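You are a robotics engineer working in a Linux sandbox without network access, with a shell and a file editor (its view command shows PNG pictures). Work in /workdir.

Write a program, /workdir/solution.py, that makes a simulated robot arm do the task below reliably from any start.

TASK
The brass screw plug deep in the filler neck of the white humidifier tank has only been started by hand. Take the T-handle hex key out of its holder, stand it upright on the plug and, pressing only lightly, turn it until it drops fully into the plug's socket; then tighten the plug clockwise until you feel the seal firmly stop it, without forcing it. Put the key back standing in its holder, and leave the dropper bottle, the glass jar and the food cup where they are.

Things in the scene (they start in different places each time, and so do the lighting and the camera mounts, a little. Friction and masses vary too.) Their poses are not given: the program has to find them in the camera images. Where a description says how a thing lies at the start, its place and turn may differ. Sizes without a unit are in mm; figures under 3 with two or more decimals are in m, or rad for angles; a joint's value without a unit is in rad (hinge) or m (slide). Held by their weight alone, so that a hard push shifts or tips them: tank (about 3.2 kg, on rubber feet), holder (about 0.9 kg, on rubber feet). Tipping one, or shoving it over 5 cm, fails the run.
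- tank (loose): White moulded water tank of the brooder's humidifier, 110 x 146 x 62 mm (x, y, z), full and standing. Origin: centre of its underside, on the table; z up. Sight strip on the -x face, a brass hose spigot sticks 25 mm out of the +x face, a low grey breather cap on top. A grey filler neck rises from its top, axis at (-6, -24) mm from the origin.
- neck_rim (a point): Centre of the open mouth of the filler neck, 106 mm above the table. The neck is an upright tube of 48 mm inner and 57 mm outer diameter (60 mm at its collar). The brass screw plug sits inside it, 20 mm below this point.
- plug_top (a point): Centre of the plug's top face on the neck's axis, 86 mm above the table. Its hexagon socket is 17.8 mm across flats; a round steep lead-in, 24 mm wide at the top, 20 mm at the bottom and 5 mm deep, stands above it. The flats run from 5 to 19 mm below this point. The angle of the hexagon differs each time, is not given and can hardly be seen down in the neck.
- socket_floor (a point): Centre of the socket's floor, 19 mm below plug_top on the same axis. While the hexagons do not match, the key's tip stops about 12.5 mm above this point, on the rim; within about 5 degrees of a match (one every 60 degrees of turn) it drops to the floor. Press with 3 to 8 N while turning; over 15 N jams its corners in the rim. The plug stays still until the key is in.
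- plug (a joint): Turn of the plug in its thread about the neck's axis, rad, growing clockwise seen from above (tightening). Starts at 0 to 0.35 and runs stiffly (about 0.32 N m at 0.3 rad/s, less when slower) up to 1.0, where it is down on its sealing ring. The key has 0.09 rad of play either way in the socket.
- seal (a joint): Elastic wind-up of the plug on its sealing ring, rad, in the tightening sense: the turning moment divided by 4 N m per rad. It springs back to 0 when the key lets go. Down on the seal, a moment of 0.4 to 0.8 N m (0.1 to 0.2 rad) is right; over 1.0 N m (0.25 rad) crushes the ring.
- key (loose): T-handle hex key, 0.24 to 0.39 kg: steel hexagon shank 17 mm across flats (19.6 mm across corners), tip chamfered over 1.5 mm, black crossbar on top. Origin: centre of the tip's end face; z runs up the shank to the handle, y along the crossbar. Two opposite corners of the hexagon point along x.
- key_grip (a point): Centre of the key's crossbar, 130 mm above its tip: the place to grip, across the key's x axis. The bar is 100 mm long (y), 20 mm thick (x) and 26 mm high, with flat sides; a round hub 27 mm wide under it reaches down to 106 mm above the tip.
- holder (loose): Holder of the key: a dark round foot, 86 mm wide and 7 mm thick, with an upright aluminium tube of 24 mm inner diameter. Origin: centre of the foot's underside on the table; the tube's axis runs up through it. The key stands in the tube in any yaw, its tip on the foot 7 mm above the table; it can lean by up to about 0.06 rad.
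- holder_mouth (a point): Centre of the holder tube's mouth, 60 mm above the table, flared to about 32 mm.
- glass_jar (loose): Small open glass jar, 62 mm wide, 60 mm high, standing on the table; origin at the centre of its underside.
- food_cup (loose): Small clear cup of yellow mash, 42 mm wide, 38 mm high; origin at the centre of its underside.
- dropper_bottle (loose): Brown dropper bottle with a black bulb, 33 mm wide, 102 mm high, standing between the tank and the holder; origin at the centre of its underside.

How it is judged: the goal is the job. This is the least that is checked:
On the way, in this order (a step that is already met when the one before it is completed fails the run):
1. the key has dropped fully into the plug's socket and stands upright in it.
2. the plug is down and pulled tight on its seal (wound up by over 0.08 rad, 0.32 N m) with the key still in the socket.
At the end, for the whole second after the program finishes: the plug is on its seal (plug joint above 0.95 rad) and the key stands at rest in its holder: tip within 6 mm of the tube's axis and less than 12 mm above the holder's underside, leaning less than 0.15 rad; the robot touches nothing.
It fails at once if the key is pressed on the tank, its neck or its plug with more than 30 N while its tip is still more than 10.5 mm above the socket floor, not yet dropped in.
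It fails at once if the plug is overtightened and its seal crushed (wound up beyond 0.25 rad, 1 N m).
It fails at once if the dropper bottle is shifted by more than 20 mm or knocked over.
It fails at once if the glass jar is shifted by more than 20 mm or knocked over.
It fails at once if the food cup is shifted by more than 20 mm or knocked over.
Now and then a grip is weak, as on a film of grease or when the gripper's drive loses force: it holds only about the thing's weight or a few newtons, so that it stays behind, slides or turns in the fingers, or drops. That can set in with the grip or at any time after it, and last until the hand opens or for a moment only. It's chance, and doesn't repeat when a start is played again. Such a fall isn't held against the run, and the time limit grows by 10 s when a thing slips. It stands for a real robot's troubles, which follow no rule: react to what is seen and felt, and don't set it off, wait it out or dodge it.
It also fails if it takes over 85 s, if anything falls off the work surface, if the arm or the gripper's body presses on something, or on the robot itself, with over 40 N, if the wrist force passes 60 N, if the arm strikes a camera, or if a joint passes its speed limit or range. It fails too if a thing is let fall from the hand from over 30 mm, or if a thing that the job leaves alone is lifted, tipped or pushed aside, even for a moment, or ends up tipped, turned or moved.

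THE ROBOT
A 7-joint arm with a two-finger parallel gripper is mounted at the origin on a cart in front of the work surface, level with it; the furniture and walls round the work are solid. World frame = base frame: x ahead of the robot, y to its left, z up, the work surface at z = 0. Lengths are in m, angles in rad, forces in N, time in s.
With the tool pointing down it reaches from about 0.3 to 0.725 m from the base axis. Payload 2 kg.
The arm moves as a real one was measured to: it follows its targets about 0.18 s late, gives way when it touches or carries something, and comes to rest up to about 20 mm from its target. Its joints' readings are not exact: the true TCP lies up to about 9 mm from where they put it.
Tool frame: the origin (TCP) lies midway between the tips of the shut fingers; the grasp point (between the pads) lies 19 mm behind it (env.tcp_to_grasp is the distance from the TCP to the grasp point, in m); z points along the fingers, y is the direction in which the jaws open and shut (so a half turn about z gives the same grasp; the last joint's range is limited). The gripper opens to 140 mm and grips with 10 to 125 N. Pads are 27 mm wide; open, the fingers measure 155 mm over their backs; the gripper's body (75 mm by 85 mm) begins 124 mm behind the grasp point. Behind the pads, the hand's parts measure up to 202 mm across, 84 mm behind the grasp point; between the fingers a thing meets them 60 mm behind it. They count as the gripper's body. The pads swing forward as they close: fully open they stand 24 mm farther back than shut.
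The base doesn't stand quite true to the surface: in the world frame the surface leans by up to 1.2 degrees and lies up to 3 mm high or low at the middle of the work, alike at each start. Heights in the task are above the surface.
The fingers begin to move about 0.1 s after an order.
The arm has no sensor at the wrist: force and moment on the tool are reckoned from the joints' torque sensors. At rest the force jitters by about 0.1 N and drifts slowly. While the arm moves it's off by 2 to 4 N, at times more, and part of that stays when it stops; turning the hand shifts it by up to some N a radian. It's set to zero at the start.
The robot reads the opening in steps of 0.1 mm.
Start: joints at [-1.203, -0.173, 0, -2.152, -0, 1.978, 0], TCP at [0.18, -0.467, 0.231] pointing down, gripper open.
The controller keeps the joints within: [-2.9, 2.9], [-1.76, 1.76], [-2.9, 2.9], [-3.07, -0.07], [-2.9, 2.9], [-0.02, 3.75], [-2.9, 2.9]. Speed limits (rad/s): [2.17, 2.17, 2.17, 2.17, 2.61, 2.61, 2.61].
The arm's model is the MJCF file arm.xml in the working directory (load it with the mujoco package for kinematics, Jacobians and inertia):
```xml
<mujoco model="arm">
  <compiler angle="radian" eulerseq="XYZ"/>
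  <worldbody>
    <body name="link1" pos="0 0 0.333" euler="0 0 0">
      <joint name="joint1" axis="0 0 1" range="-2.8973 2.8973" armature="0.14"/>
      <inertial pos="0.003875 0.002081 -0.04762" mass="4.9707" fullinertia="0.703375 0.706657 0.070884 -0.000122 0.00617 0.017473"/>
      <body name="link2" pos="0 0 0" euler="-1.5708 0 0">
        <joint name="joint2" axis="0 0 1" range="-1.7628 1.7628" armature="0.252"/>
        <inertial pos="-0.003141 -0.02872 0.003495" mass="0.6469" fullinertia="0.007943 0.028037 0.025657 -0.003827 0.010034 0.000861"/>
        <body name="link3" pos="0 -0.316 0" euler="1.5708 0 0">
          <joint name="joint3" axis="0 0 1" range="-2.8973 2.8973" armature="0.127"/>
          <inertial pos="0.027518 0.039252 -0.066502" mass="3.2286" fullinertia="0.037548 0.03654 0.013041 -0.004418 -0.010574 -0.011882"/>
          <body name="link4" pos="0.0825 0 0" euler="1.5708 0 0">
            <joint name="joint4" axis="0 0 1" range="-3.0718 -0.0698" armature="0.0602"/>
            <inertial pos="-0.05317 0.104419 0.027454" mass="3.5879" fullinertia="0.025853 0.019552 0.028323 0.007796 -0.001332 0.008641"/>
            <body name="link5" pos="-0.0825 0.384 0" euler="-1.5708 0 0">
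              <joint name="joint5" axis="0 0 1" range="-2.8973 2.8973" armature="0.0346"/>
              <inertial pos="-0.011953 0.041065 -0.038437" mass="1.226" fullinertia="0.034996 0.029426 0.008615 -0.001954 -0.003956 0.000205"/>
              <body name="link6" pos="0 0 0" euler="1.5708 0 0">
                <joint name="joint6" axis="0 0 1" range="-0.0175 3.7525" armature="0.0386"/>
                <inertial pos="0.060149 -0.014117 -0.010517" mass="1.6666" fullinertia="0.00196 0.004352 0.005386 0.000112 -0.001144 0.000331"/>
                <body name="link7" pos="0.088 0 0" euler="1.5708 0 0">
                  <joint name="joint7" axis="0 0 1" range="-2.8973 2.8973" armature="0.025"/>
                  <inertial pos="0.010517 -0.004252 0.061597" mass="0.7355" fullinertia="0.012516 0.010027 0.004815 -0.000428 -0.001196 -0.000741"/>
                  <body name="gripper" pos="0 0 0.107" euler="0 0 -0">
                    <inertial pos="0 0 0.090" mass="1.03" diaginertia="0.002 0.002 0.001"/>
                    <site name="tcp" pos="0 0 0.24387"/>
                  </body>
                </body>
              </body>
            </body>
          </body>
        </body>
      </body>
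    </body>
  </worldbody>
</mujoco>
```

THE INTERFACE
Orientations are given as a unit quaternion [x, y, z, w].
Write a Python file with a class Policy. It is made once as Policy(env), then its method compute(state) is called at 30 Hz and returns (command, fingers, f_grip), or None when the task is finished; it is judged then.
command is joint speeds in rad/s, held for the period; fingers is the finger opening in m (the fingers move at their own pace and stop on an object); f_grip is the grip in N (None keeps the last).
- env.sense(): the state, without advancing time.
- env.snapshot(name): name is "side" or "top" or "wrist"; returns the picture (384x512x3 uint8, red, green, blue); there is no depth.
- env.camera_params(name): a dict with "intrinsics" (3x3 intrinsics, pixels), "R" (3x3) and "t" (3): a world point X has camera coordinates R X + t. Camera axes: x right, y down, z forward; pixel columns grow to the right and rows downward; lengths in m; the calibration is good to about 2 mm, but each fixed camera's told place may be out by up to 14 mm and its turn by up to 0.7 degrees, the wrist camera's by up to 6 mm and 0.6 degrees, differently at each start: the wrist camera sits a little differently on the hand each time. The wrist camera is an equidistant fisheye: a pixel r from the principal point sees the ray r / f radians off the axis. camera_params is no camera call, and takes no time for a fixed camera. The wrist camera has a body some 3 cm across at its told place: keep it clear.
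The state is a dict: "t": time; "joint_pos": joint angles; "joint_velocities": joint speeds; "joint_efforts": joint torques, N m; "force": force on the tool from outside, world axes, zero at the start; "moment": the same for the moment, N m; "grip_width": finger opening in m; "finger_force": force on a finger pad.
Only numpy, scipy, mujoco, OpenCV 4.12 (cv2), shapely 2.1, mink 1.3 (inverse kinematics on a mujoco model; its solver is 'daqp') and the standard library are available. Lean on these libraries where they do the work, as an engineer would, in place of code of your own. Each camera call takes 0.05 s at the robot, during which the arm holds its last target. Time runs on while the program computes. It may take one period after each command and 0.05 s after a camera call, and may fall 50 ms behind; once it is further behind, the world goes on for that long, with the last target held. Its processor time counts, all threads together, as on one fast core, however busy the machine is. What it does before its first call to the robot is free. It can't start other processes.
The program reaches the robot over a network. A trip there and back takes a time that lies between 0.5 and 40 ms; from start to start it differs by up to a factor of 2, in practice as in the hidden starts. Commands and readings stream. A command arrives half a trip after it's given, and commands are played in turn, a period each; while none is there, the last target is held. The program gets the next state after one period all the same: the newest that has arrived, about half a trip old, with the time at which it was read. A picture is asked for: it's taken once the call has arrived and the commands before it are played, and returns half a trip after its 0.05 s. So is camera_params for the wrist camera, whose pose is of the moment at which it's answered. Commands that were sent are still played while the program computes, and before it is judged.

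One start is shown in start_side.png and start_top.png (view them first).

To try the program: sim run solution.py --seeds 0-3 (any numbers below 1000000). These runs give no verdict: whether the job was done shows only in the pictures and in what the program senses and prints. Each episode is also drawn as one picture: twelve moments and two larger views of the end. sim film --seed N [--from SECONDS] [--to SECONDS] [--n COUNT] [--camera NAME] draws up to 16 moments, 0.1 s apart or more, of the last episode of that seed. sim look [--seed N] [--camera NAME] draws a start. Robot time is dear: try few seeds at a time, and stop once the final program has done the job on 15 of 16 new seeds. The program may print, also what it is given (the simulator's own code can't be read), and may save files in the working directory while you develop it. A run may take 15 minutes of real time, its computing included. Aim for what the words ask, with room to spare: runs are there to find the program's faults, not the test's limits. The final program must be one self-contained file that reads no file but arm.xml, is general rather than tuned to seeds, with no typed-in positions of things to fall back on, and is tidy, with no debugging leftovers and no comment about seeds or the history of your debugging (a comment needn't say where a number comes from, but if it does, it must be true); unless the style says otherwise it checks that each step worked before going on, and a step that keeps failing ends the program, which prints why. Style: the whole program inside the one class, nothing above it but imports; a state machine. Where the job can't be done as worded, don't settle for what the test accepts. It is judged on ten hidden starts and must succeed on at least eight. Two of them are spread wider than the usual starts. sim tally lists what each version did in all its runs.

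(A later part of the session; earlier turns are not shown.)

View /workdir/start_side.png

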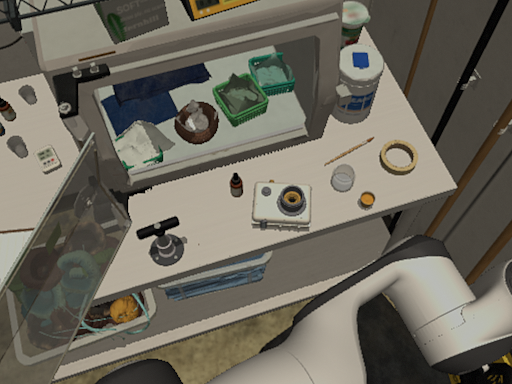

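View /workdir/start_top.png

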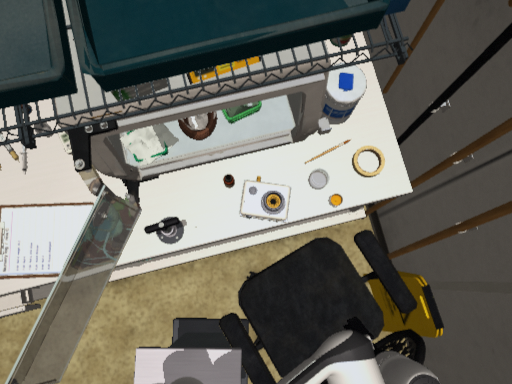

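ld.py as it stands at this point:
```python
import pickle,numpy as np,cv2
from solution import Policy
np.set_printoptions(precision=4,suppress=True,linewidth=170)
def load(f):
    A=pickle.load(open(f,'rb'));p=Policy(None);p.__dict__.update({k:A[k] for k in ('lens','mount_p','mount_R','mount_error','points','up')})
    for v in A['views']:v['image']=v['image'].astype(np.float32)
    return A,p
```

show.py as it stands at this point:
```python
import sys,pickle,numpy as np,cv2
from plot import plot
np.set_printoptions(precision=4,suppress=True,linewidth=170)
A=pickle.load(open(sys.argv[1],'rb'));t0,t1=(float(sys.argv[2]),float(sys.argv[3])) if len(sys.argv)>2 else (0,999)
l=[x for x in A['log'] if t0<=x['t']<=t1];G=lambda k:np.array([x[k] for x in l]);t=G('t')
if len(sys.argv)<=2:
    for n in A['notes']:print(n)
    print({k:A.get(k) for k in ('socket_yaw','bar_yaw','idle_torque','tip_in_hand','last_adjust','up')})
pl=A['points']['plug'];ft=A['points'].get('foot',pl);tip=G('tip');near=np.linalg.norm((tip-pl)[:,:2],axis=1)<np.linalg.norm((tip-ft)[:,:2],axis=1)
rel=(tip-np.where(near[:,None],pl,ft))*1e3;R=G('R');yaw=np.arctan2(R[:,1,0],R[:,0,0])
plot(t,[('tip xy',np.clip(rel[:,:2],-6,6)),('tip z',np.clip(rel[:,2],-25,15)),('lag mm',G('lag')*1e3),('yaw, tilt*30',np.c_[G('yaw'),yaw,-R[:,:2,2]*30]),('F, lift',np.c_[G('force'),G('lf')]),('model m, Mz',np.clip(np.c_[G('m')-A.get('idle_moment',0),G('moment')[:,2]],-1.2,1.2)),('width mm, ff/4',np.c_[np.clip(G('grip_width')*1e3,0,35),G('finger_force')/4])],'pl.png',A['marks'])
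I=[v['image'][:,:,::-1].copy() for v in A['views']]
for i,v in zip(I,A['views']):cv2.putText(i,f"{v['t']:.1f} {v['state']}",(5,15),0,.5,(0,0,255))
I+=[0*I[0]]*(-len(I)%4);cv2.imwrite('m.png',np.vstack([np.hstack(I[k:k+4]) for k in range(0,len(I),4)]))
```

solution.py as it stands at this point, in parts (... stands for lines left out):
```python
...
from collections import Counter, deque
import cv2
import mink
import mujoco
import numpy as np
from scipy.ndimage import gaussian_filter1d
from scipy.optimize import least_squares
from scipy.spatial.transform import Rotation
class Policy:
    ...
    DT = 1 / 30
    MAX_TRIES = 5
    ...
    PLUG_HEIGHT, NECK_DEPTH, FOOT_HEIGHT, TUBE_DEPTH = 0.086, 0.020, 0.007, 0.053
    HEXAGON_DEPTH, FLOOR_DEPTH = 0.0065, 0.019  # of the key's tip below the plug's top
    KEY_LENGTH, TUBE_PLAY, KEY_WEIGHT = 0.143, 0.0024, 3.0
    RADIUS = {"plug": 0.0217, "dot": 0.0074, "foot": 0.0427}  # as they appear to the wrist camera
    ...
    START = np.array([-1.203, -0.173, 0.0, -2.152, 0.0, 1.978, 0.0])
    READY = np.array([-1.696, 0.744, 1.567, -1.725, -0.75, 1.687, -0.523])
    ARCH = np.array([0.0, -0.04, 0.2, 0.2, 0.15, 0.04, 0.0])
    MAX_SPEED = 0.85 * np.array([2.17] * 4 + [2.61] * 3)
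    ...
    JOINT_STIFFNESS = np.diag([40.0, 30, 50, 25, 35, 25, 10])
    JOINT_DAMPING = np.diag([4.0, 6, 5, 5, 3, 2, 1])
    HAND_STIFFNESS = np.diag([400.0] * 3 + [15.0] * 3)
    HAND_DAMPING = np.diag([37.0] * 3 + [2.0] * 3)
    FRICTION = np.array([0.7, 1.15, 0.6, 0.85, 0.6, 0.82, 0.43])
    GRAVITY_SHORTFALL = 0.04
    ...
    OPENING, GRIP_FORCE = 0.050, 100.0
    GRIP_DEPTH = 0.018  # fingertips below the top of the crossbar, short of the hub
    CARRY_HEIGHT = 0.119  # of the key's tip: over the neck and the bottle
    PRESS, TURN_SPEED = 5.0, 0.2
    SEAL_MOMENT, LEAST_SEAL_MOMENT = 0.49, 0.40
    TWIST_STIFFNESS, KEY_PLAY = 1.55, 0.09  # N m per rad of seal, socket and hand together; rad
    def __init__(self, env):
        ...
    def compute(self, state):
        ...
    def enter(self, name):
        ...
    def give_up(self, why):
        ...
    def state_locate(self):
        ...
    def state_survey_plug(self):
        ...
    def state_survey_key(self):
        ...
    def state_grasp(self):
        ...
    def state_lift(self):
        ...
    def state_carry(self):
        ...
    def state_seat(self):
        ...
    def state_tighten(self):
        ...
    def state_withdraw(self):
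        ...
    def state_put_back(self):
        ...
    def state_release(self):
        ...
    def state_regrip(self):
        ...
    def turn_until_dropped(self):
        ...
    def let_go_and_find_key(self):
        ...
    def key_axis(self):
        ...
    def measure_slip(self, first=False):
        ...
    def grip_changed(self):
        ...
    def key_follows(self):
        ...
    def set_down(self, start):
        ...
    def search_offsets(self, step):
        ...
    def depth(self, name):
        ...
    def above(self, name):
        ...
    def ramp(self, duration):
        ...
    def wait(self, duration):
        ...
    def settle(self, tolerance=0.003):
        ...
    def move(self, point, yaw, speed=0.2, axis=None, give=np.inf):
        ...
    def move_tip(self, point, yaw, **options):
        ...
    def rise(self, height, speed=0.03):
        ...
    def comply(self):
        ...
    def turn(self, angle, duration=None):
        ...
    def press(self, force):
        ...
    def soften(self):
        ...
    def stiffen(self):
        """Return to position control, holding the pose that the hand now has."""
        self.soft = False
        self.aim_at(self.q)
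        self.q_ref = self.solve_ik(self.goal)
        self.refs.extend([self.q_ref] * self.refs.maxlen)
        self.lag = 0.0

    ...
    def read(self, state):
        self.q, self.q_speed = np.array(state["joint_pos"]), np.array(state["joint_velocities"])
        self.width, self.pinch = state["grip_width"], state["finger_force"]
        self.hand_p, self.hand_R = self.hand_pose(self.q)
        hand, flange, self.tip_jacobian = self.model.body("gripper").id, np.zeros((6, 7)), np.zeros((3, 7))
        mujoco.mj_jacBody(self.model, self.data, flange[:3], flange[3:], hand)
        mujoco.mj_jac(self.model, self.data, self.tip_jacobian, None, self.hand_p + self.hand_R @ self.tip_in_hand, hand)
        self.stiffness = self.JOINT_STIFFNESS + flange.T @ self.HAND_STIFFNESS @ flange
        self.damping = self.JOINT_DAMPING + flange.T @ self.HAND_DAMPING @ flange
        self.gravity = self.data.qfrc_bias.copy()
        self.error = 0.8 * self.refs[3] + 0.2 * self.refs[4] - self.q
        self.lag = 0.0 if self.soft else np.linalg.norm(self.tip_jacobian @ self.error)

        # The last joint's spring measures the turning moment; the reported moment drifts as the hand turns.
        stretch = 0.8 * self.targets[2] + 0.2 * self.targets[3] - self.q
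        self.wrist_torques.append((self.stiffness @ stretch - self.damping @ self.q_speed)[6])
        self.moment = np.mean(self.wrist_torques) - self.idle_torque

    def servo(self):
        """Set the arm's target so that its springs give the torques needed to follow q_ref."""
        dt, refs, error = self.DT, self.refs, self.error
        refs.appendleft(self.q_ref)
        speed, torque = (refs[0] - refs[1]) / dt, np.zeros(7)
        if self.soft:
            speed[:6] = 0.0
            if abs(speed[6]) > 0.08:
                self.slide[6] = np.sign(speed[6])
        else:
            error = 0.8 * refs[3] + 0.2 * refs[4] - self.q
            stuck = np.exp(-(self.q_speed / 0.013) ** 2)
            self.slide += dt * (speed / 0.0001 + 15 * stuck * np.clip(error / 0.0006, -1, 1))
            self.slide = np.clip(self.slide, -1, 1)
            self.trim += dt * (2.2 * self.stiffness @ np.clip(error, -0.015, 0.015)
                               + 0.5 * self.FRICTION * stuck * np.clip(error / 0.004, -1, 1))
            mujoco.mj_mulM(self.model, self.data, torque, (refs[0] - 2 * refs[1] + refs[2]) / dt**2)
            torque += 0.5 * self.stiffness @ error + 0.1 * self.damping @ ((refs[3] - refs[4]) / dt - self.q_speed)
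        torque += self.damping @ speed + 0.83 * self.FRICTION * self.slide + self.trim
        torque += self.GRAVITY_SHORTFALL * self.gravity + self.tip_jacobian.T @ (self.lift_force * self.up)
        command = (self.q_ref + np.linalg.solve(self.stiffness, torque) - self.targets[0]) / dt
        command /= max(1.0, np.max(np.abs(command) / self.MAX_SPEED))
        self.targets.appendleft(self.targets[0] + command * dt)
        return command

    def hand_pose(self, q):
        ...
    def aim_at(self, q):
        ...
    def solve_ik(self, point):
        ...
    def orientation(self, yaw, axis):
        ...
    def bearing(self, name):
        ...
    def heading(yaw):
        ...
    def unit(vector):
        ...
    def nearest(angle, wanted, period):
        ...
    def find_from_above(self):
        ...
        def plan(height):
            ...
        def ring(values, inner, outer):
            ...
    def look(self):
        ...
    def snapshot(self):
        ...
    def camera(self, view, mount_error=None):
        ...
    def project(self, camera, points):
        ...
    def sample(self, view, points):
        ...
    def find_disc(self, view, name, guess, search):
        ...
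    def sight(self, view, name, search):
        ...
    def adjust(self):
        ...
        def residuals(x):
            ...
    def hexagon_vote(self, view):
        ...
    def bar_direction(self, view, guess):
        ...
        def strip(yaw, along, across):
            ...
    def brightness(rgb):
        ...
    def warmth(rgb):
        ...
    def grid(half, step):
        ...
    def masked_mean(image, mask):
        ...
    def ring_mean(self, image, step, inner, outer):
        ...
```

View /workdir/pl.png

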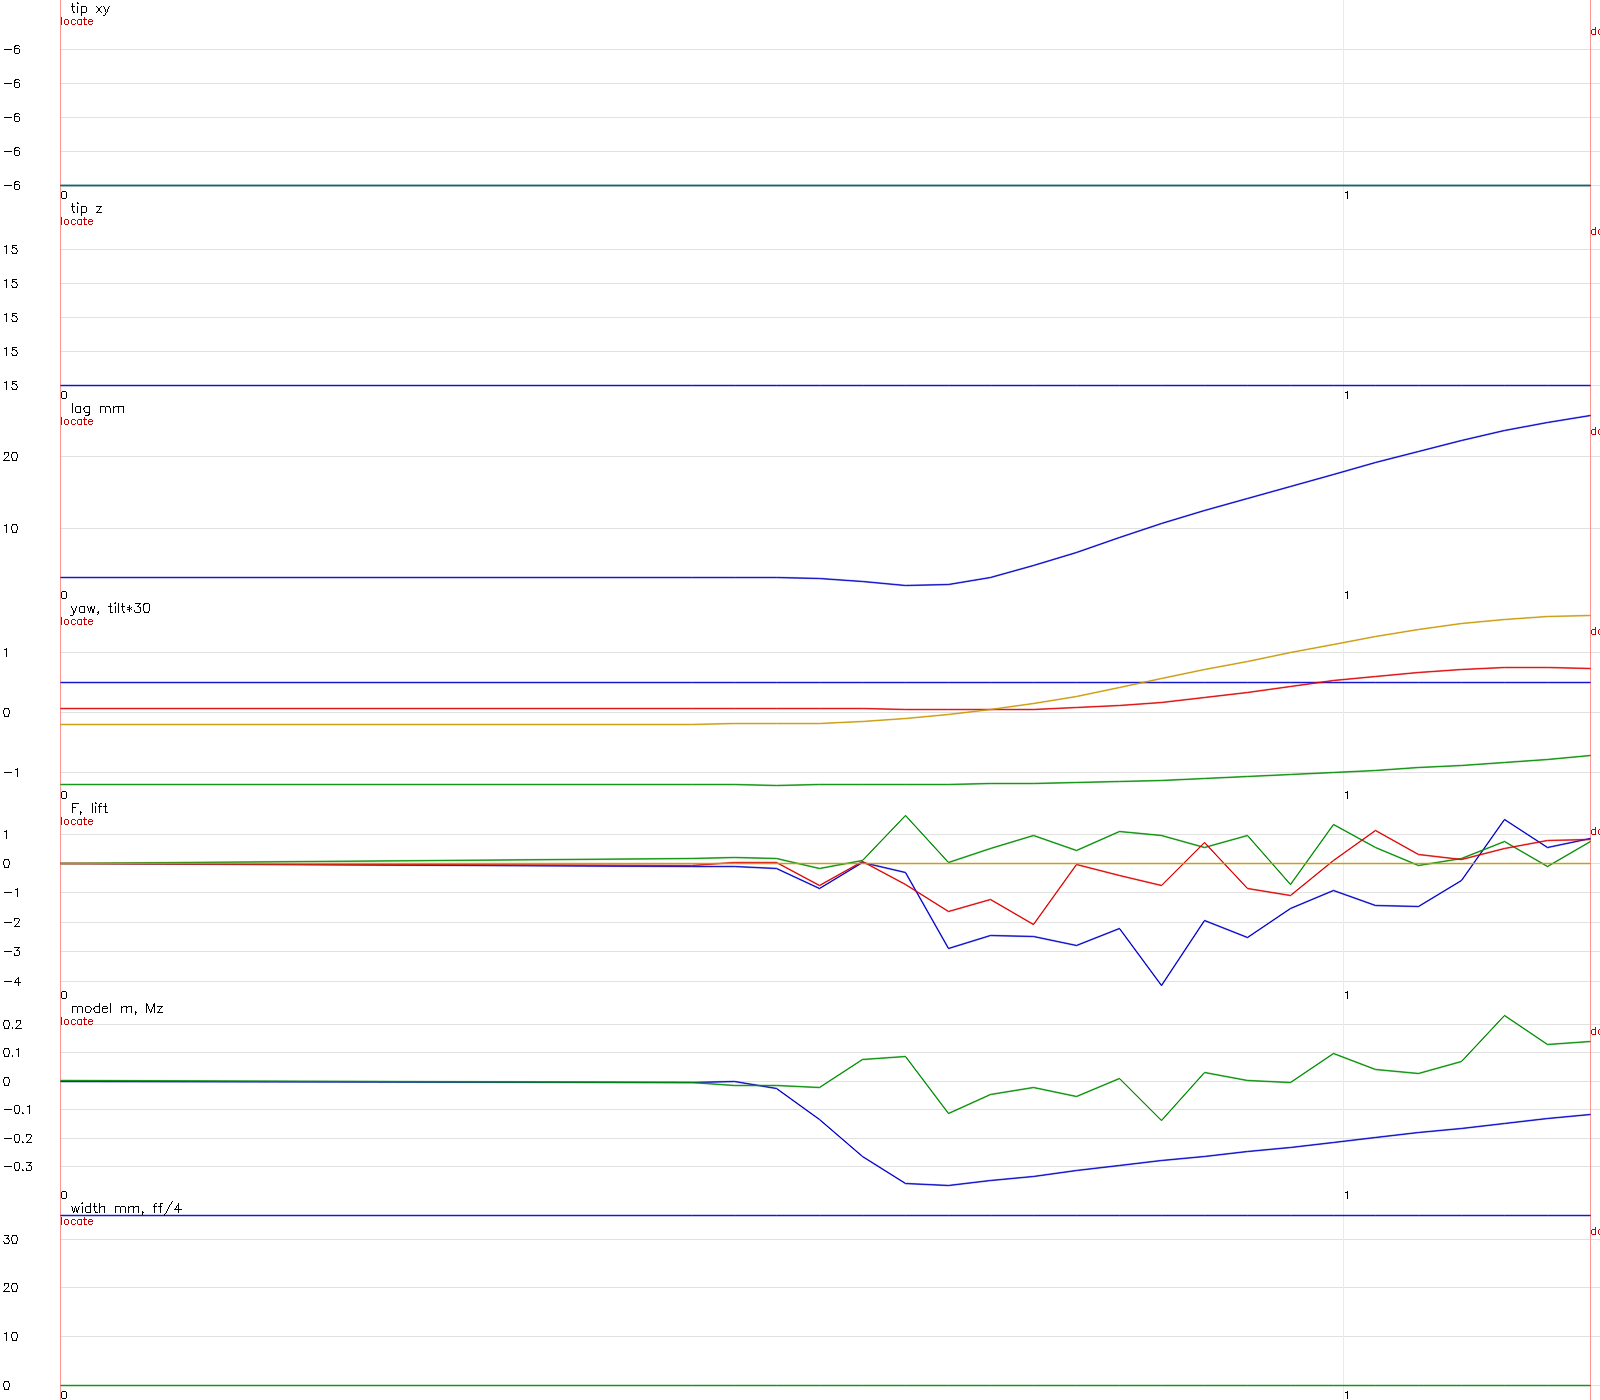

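```bash
cd /workdir; python - <<'E'
from ld import *
for f in ('d/r209011_2123.pkl','d/r211489_2254.pkl','d/r210514_2256.pkl'):
    A,p=load(f);l=A['log'];G=lambda k:np.array([x[k] for x in l]);QT,Q,V,E,t=G('qt'),G('joint_pos'),G('joint_velocities'),G('joint_efforts'),G('t')
    n=np.arange(len(l));out=[]
    # joint 7 friction should not depend on speed: find the delay that makes it so
    KD=[]
    for x in l:
        p.read(x);KD.append((p.stiffness[6],p.damping[6]))
    K=np.array([k for k,_ in KD]);D=np.array([d for _,d in KD]);sel=(V[:,6]<-.15)&(t>3)&(t<14)
    for lag in np.arange(2.6,4.1,.1):
        qt=np.stack([np.interp(n-lag,n,QT[:,k]) for k in range(7)],1);m=(K*(qt-Q)).sum(1)-(D*V).sum(1);out.append((round(m[sel].std(),3),round(lag,1),round(m[sel].mean(),2)))
    print(sorted(out)[:3])
E
python - <<'E'
s=open('/workdir/solution.py').read()
s=s.replace("self.error = 0.8 * self.refs[3] + 0.2 * self.refs[4] - self.q","self.error = 0.8 * self.refs[2] + 0.2 * self.refs[3] - self.q")
s=s.replace("            error = 0.8 * refs[3] + 0.2 * refs[4] - self.q\n","")
s=s.replace("        self.lag = 0.0\n","        self.error, self.lag = self.q_ref - self.q, 0.0\n")
open('/workdir/solution.py','w').write(s)
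E
python mkdev.py && sim run dev.py --seeds 1; python show.py $(ls -t d/r*.pkl | head -1)
```

View /workdir/pl.png

```text
[(np.float64(0.157), np.float64(3.0), np.float64(-0.23)), (np.float64(0.159), np.float64(3.1), np.float64(-0.14)), (np.float64(0.176), np.float64(3.2), np.float64(-0.05))]
[(np.float64(0.167), np.float64(3.0), np.float64(-0.26)), (np.float64(0.169), np.float64(3.1), np.float64(-0.16)), (np.float64(0.184), np.float64(3.2), np.float64(-0.07))]
[(np.float64(0.161), np.float64(3.0), np.float64(-0.23)), (np.float64(0.161), np.float64(3.1), np.float64(-0.14)), (np.float64(0.175), np.float64(3.2), np.float64(-0.05))]
seed 1: ran (40.08 s, 0.47 s of it while the program computed)
  peaks (forces smoothed over 0.04 s; joint_speed as a share of its limit): {'wrist_N': 6.21, 'joint_speed': 0.73}
  printed:
    The plug is down on its seal with 0.47 N m.
    The key stands in its holder.
    /workdir/d/r215861_2447.pkl [(0, 'locate'), (3.7, 'survey_plug'), (8.5, 'survey_key'), (12.2, 'grasp'), (14.4, 'lift'), (16.4, 'carry'), (18.4, 'seat'), (22.4, 'tighten'), (30.3, 'withdraw'), (31.5, 'put_back'), (37.0, 'release'), (38.6, 'done')]
    {'plug': array([ 0.6181, -0.2409,  0.0833]), 'dot': array([0.5975, 0.0448, 0.1477]), 'foot': array([0.5995, 0.0427, 0.0057])} [-0.0028 -0.003  -0.0007  0.0033  0.0013 -0.0008] [0.002  0.0226 0.9997]
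seed 1 drawn, picture: /workdir/pics/film_9_1.png
1 run
(3.7, ('plug', array([ 0.6235, -0.244 ,  0.086 ]), np.float64(0.02141), np.float64(0.96), 0.75), array([ 0.6252, -0.2432,  0.0812]))
(4.9, ('plug', array([ 0.6186, -0.2454,  0.086 ]), np.float64(0.0214), np.float64(1.0), 0.58), array([ 0.6196, -0.2455,  0.0812]))
('hex', np.float32(0.63), np.float32(-0.223))
(6.3, ('plug', array([ 0.6231, -0.2421,  0.0817]), np.float64(0.02173), np.float64(1.0), 0.6), array([ 0.623 , -0.2422,  0.0822]))
('hex', np.float32(0.62), np.float32(-0.223))
(7.7, ('plug', array([ 0.6178, -0.2405,  0.0819]), np.float64(0.02177), np.float64(1.0), 0.68), array([ 0.6179, -0.2407,  0.083 ]))
('hex', np.float32(0.68), np.float32(-0.227))
(10.9, ('dot', array([0.5989, 0.0453, 0.15  ]), np.float64(0.00728), np.float64(1.0), 0.56), array([0.5998, 0.0459, 0.1455]))
(10.9, ('foot', array([0.5992, 0.0428, 0.003 ]), np.float64(0.04298), np.float64(0.68), 0.45), array([0.5988, 0.0426, 0.0058]))
(12.2, ('dot', array([0.5998, 0.046 , 0.1461]), np.float64(0.00741), np.float64(1.0), 1.04), array([0.5997, 0.0458, 0.1465]))
(12.2, ('foot', array([0.5996, 0.0421, 0.0059]), np.float64(0.04275), np.float64(0.83), 0.55), array([0.5996, 0.0421, 0.0064]))
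(14.4, ('dot', array([0.6008, 0.0466, 0.1465]), np.float64(0.0075), np.float64(1.0), 1.06), array([0.6006, 0.0457, 0.1493]))
('slip', np.float64(0.0028954683857133983), array([-0.0006,  0.0002, -0.02  ]), array([-0.0008,  0.    ,  0.1259]))
(15.2, ('dot', array([0.6009, 0.0464, 0.1744]), np.float64(0.00739), np.float64(1.0), 1.12), array([0.6009, 0.0465, 0.174 ]))
('slip', np.float64(0.00014596772409228078), array([-0.0006,  0.0002, -0.02  ]), array([-0.0008,  0.    ,  0.1259]))
(18.4, ('dot', array([ 0.6187, -0.2357,  0.2622]), np.float64(0.0074), np.float64(1.0), 0.99), array([ 0.6187, -0.2357,  0.2622]))
('slip', np.float64(3.360687669893944e-05), array([-0.0006,  0.0002, -0.02  ]), array([-0.0008,  0.    ,  0.1259]))
(20.7, ('dot', array([ 0.6184, -0.2388,  0.2251]), np.float64(0.00741), np.float64(1.0), 1.0), array([ 0.6184, -0.2389,  0.2255]))
('slip', np.float64(0.0001695099738552429), array([-0.0006,  0.0002, -0.02  ]), array([-0.0008,  0.    ,  0.1259]))
(22.4, ('dot', array([ 0.6183, -0.2393,  0.2131]), np.float64(0.0074), np.float64(1.0), 1.02), array([ 0.6182, -0.2393,  0.2132]))
('slip', np.float64(3.479885996139116e-05), array([-0.0006,  0.0002, -0.02  ]), array([-0.0008,  0.    ,  0.1259]))
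(30.9, ('dot', array([ 0.6174, -0.2388,  0.2196]), np.float64(0.00742), np.float64(1.0), 0.95), array([ 0.6173, -0.2388,  0.22  ]))
('slip', np.float64(0.0001375024308813977), array([-0.0006,  0.0002, -0.02  ]), array([-0.0008,  0.    ,  0.1259]))
(31.5, ('dot', array([ 0.6183, -0.2386,  0.2375]), np.float64(0.00742), np.float64(1.0), 0.94), array([ 0.6181, -0.2386,  0.2381]))
('slip', np.float64(0.00024481833644263693), array([-0.0006,  0.0002, -0.02  ]), array([-0.0008,  0.    ,  0.1259]))
(34.0, ('dot', array([0.6002, 0.0475, 0.263 ]), np.float64(0.00741), np.float64(1.0), 1.01), array([0.6001, 0.0475, 0.2633]))
('slip', np.float64(0.00010700875011186995), array([-0.0006,  0.0002, -0.02  ]), array([-0.0008,  0.    ,  0.1259]))
(37.0, ('dot', array([0.5975, 0.0454, 0.1494]), np.float64(0.0074), np.float64(1.0), 1.06), array([0.5975, 0.0454, 0.1494]))
('slip', np.float64(0.00013220756136420048), array([-0.0006,  0.0002, -0.02  ]), array([-0.0008,  0.    ,  0.1259]))
(38.6, ('dot', array([0.5974, 0.0446, 0.1487]), np.float64(0.00737), np.float64(1.0), 0.76), array([0.5975, 0.0448, 0.1477]))
{'socket_yaw': -0.22454909483591715, 'bar_yaw': np.float64(0.771082135766995), 'idle_torque': np.float64(0.4313161760542174), 'tip_in_hand': array([-0.0008,  0.    ,  0.1259]), 'last_adjust': array([-0.949 , -1.0085, -0.2226,  0.6603,  0.2683, -0.151 , -0.3529, -0.1294, -0.2686, -0.2797, -0.0766, -0.7028,  0.803 ,  0.0149, -0.3332, -0.6126, -0.5148,  0.0706,
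        0.0205,  0.006 , -0.2076, -0.4968,  0.5089,  0.161 , -0.0101, -0.0191,  0.1069,  0.6755,  0.12  ,  0.4261]), 'up': array([0.002 , 0.0226, 0.9997])}
```

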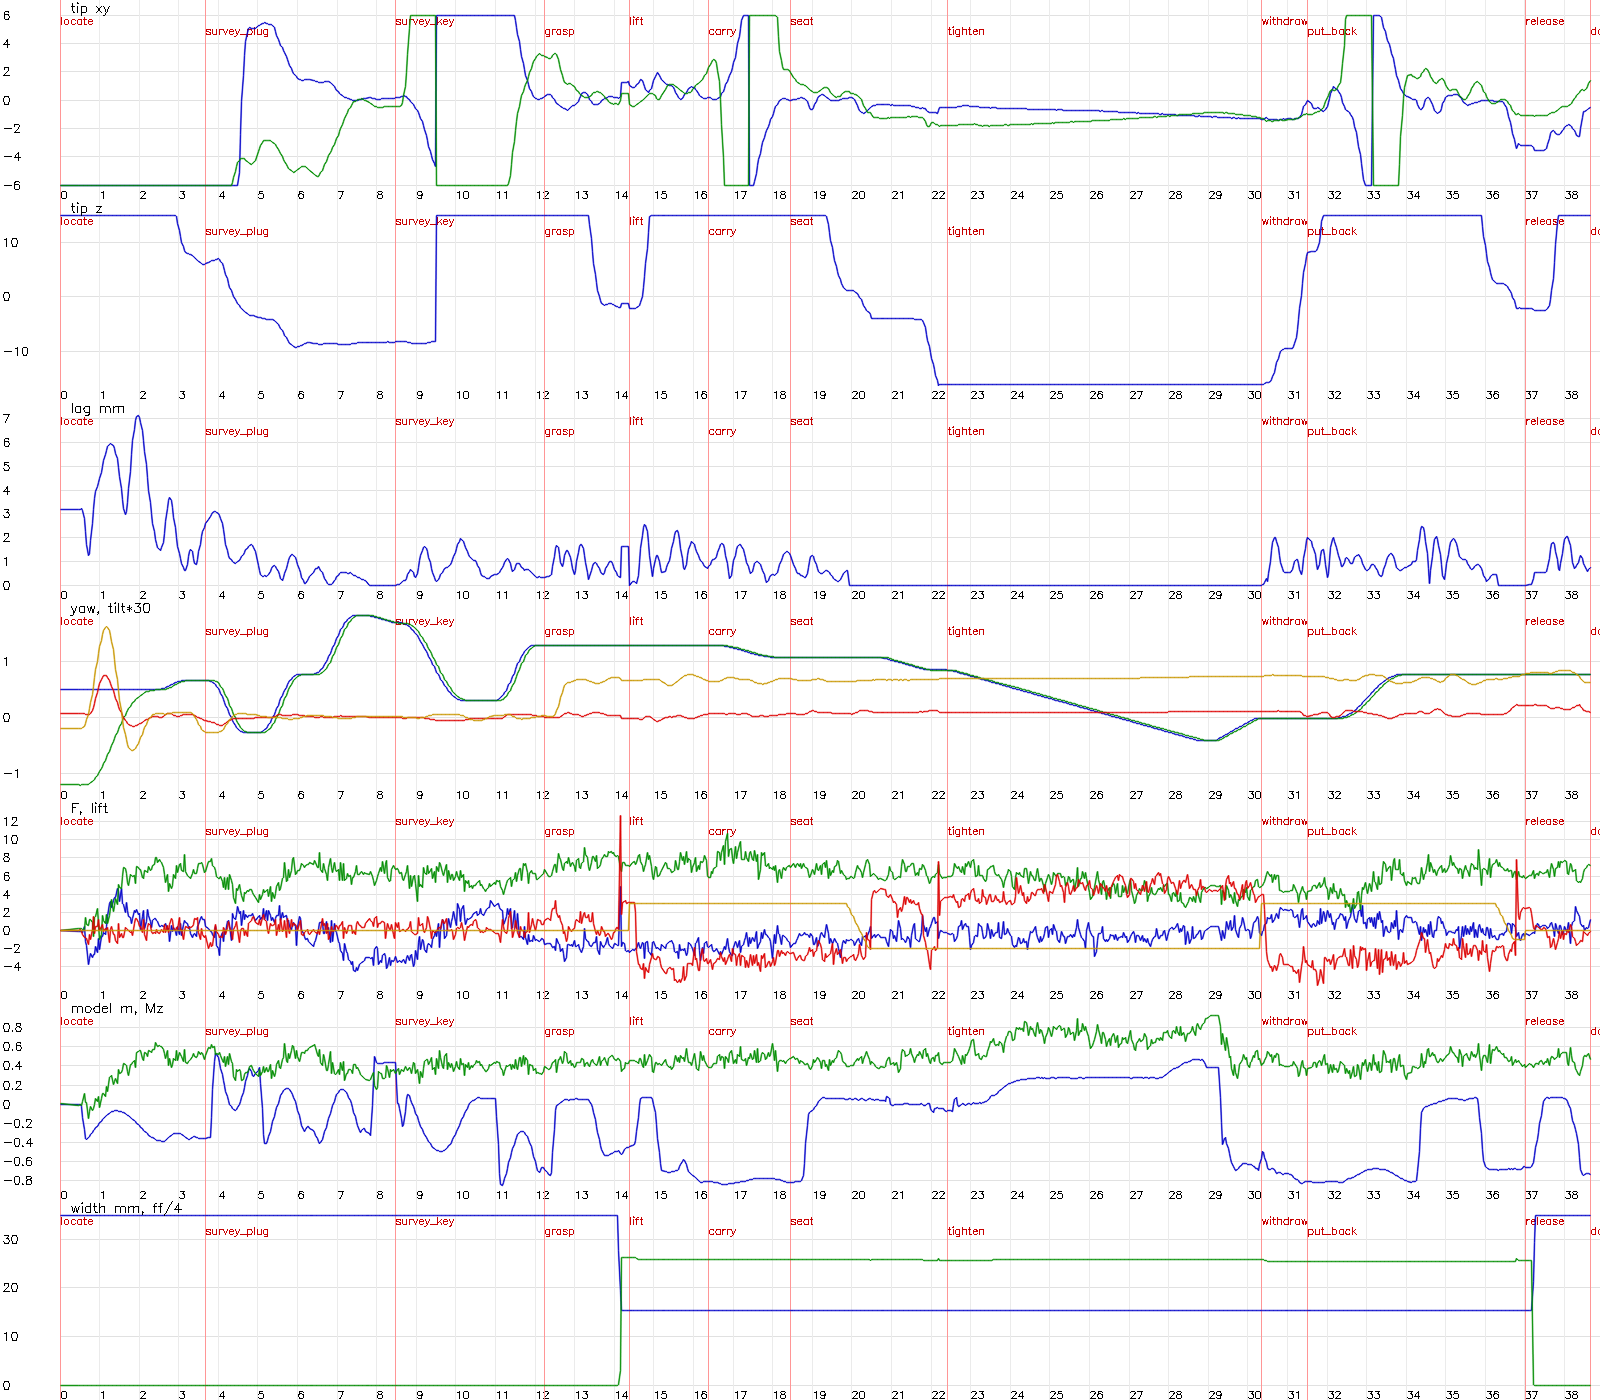

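```bash
cd /workdir; cat > summ.py <<'E'
import sys,pickle,numpy as np
np.set_printoptions(precision=1,suppress=True,linewidth=190)
for f in sys.argv[1:]:
    A=pickle.load(open(f,'rb'));l=A['log'];P=A['points'];up=A['up'];S=lambda n:[x for x in l if x.get('state')==n]
    o=f"{f[2:9]} T={l[-1]['t']:.0f} up={up[:2]*1e3} mnt={A['mount_error'][:3]*1e3}"
    d=lambda x,n:1e3*up@(P[n]-x['tip'])
    s,t,r=S('seat'),S('tighten'),S('release')
    if t:
        D=np.array([d(x,'plug') for x in s]);k=np.argmax(D>D[-1]-10);Y=np.arctan2(s[k]['R'][1,0],s[k]['R'][0,0])
        m=np.array([x['m'] for x in t]);kk=m.argmax();Fz=np.array([x['force'][2] for x in s])
        e=lambda x:(x['tip']-P['plug'])[:2]*1e3
        o+=f" rim={D[max(k-12,0)]:.1f} floor={D[-1]:.1f} hexerr={(Y-A['socket_yaw']+.52)%1.047-.52:.2f} xy={e(t[0])}{e(t[kk])} run={np.median(m[30:kk]):.2f} peak={m.max():.3f} slope={(m[kk]-m[kk-6])/.04:.2f} turn={t[0]['yaw']-t[kk]['yaw']:.2f} press={Fz[max(k-22,0):k-8].mean()-Fz[:20].mean():.1f} pinch={t[0]['finger_force']:.0f}"
        sl=[n for n in A['notes'] if n[0]=='slip'];o+=f" first={sl[0][2]*1e3} tipz={sl[0][3][2]*1e3:.1f} maxslip={max(n[1] or 99 for n in sl[1:])*1e3:.1f}"
    if r:o+=f" foot={d(r[0],'foot'):.1f}"
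    o+=f" maxlag={max(x['lag'] for x in l[150:] or l)*1e3:.1f}";print(o)
E
sim run dev.py --seeds 2,4,14,15 || sim run dev.py --seeds 14-15; python summ.py $(ls -t d/r*.pkl | head -5)
```

```text
seed 2: ran (44.22 s, 0.6 s of it while the program computed)
  peaks (forces smoothed over 0.04 s; joint_speed as a share of its limit): {'wrist_N': 8.63, 'joint_speed': 0.73}
  printed:
    The grip is not sound; taking the key anew.
    The plug is down on its seal with 0.49 N m.
    The key stands in its holder.
    /workdir/d/r217618_2493.pkl [(0, 'locate'), (4.3, 'survey_plug'), (9.3, 'survey_key'), (13.3, 'grasp'), (15.7, 'regrip'), (17.1, 'grasp'), (19.2, 'lift'), (21.2, 'carry'), (23.0, 'seat'), (27.0, 'tighten'), (34.8, 'withdraw'), (36.1, 'put_back'), (41.3, 'release'), (42.8, 'done')]
    {'plug': array([ 0.576 , -0.0825,  0.0819]), 'dot': array([ 0.6566, -0.2809,  0.1493]), 'foot': array([ 0.6569, -0.2859,  0.0074])} [-0.0051  0.0005 -0.0004 -0.0045  0.0047 -0.0006] [0.0044 0.0316 0.9995]
seed 4: ran (40.9 s, 0.54 s of it while the program computed)
  peaks (forces smoothed over 0.04 s; joint_speed as a share of its limit): {'wrist_N': 5.52, 'joint_speed': 0.73}
  printed:
    The plug is down on its seal with 0.49 N m.
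    The key stands in its holder.
    /workdir/d/r217512_2498.pkl [(0, 'locate'), (4.7, 'survey_plug'), (9.6, 'survey_key'), (13.8, 'grasp'), (16.1, 'lift'), (18.1, 'carry'), (19.8, 'seat'), (23.9, 'tighten'), (31.6, 'withdraw'), (32.8, 'put_back'), (37.9, 'release'), (39.5, 'done')]
    {'plug': array([0.5984, 0.0016, 0.0757]), 'dot': array([ 0.6555, -0.1716,  0.1455]), 'foot': array([ 0.6579, -0.1764,  0.0043])} [ 0.0001  0.0001 -0.0017  0.      0.0031 -0.0003] [-0.001   0.0294  0.9996]
seed 14: ran (40.08 s, 0.58 s of it while the program computed)
  peaks (forces smoothed over 0.04 s; joint_speed as a share of its limit): {'wrist_N': 6.96, 'joint_speed': 0.73}
  printed:
    The plug is down on its seal with 0.49 N m.
    The key stands in its holder.
    /workdir/d/r217464_2496.pkl [(0, 'locate'), (3.2, 'survey_plug'), (8.1, 'survey_key'), (12.0, 'grasp'), (14.2, 'lift'), (16.2, 'carry'), (18.4, 'seat'), (22.1, 'tighten'), (30.2, 'withdraw'), (31.5, 'put_back'), (37.1, 'release'), (38.6, 'done')]
    {'plug': array([ 0.6125, -0.2777,  0.0836]), 'dot': array([0.5673, 0.0755, 0.1471]), 'foot': array([0.5688, 0.073 , 0.0043])} [-0.0033  0.002  -0.0007  0.0037  0.0041  0.0007] [-0.0027  0.0213  0.9998]
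seed 15: ran (51.82 s, 0.53 s of it while the program computed)
  peaks (forces smoothed over 0.04 s; joint_speed as a share of its limit): {'wrist_N': 6.72, 'joint_speed': 0.73}
  printed:
    The plug is down on its seal with 0.49 N m.
    The key stands in its holder.
    /workdir/d/r217869_2499.pkl [(0, 'locate'), (5.0, 'survey_plug'), (10.7, 'survey_key'), (14.7, 'grasp'), (17.0, 'lift'), (19.0, 'carry'), (21.5, 'seat'), (32.9, 'tighten'), (41.6, 'withdraw'), (42.9, 'put_back'), (48.8, 'release'), (50.4, 'done')]
    {'plug': array([0.5531, 0.0787, 0.0815]), 'dot': array([ 0.6126, -0.3105,  0.153 ]), 'foot': array([ 0.6135, -0.315 ,  0.0119])} [-0.0005 -0.0049  0.0001  0.0032 -0.0011 -0.0033] [0.0024 0.0294 0.9996]
seed 2 drawn, picture: /workdir/pics/film_13_2.png
seed 4 drawn, picture: /workdir/pics/film_13_4.png
seed 14 drawn, picture: /workdir/pics/film_13_14.png
seed 15 drawn, picture: /workdir/pics/film_13_15.png
4 run
r217869 T=50 up=[ 2.4 29.4] mnt=[-0.5 -4.9  0.1] rim=7.8 floor=17.9 hexerr=-0.46 xy=[-0.3 -1.6][-0.4 -1.2] run=0.27 peak=0.497 slope=0.79 turn=1.42 press=4.4 pinch=100 first=[  0.1  -0.4 -19.4] tipz=125.7 maxslip=0.9 foot=2.4 maxlag=4.2
r217618 T=43 up=[ 4.4 31.6] mnt=[-5.1  0.5 -0.4] rim=7.1 floor=19.1 hexerr=0.08 xy=[-0.2 -1.5][-0.4 -1.3] run=0.28 peak=0.503 slope=1.11 turn=1.25 press=4.2 pinch=99 first=[  0.   -0.2 -16.4] tipz=128.5 maxslip=0.8 foot=1.4 maxlag=3.4
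r217512 T=39 up=[-1.  29.4] mnt=[ 0.1  0.1 -1.7] rim=4.6 floor=16.6 hexerr=0.06 xy=[ 0.2 -1.2][ 0.  -1.6] run=0.28 peak=0.507 slope=1.20 turn=1.22 press=4.5 pinch=99 first=[ -0.3   0.1 -19.8] tipz=125.9 maxslip=0.3 foot=2.6 maxlag=2.8
r217464 T=39 up=[-2.7 21.3] mnt=[-3.3  2.  -0.7] rim=2.9 floor=15.0 hexerr=0.09 xy=[-0.6 -1.7][-0.7 -1. ] run=0.28 peak=0.493 slope=0.41 turn=1.30 press=5.9 pinch=99 first=[  0.2  -0.2 -19.8] tipz=125.5 maxslip=0.8 foot=0.1 maxlag=3.7
r215861 T=39 up=[ 2.  22.6] mnt=[-2.8 -3.  -0.7] rim=4.1 floor=16.1 hexerr=0.04 xy=[-0.5 -1.8][-1.1 -1. ] run=0.27 peak=0.471 slope=0.69 turn=1.25 press=5.5 pinch=103 first=[ -0.6   0.2 -20. ] tipz=125.9 maxslip=0.2 foot=2.1 maxlag=2.6
```

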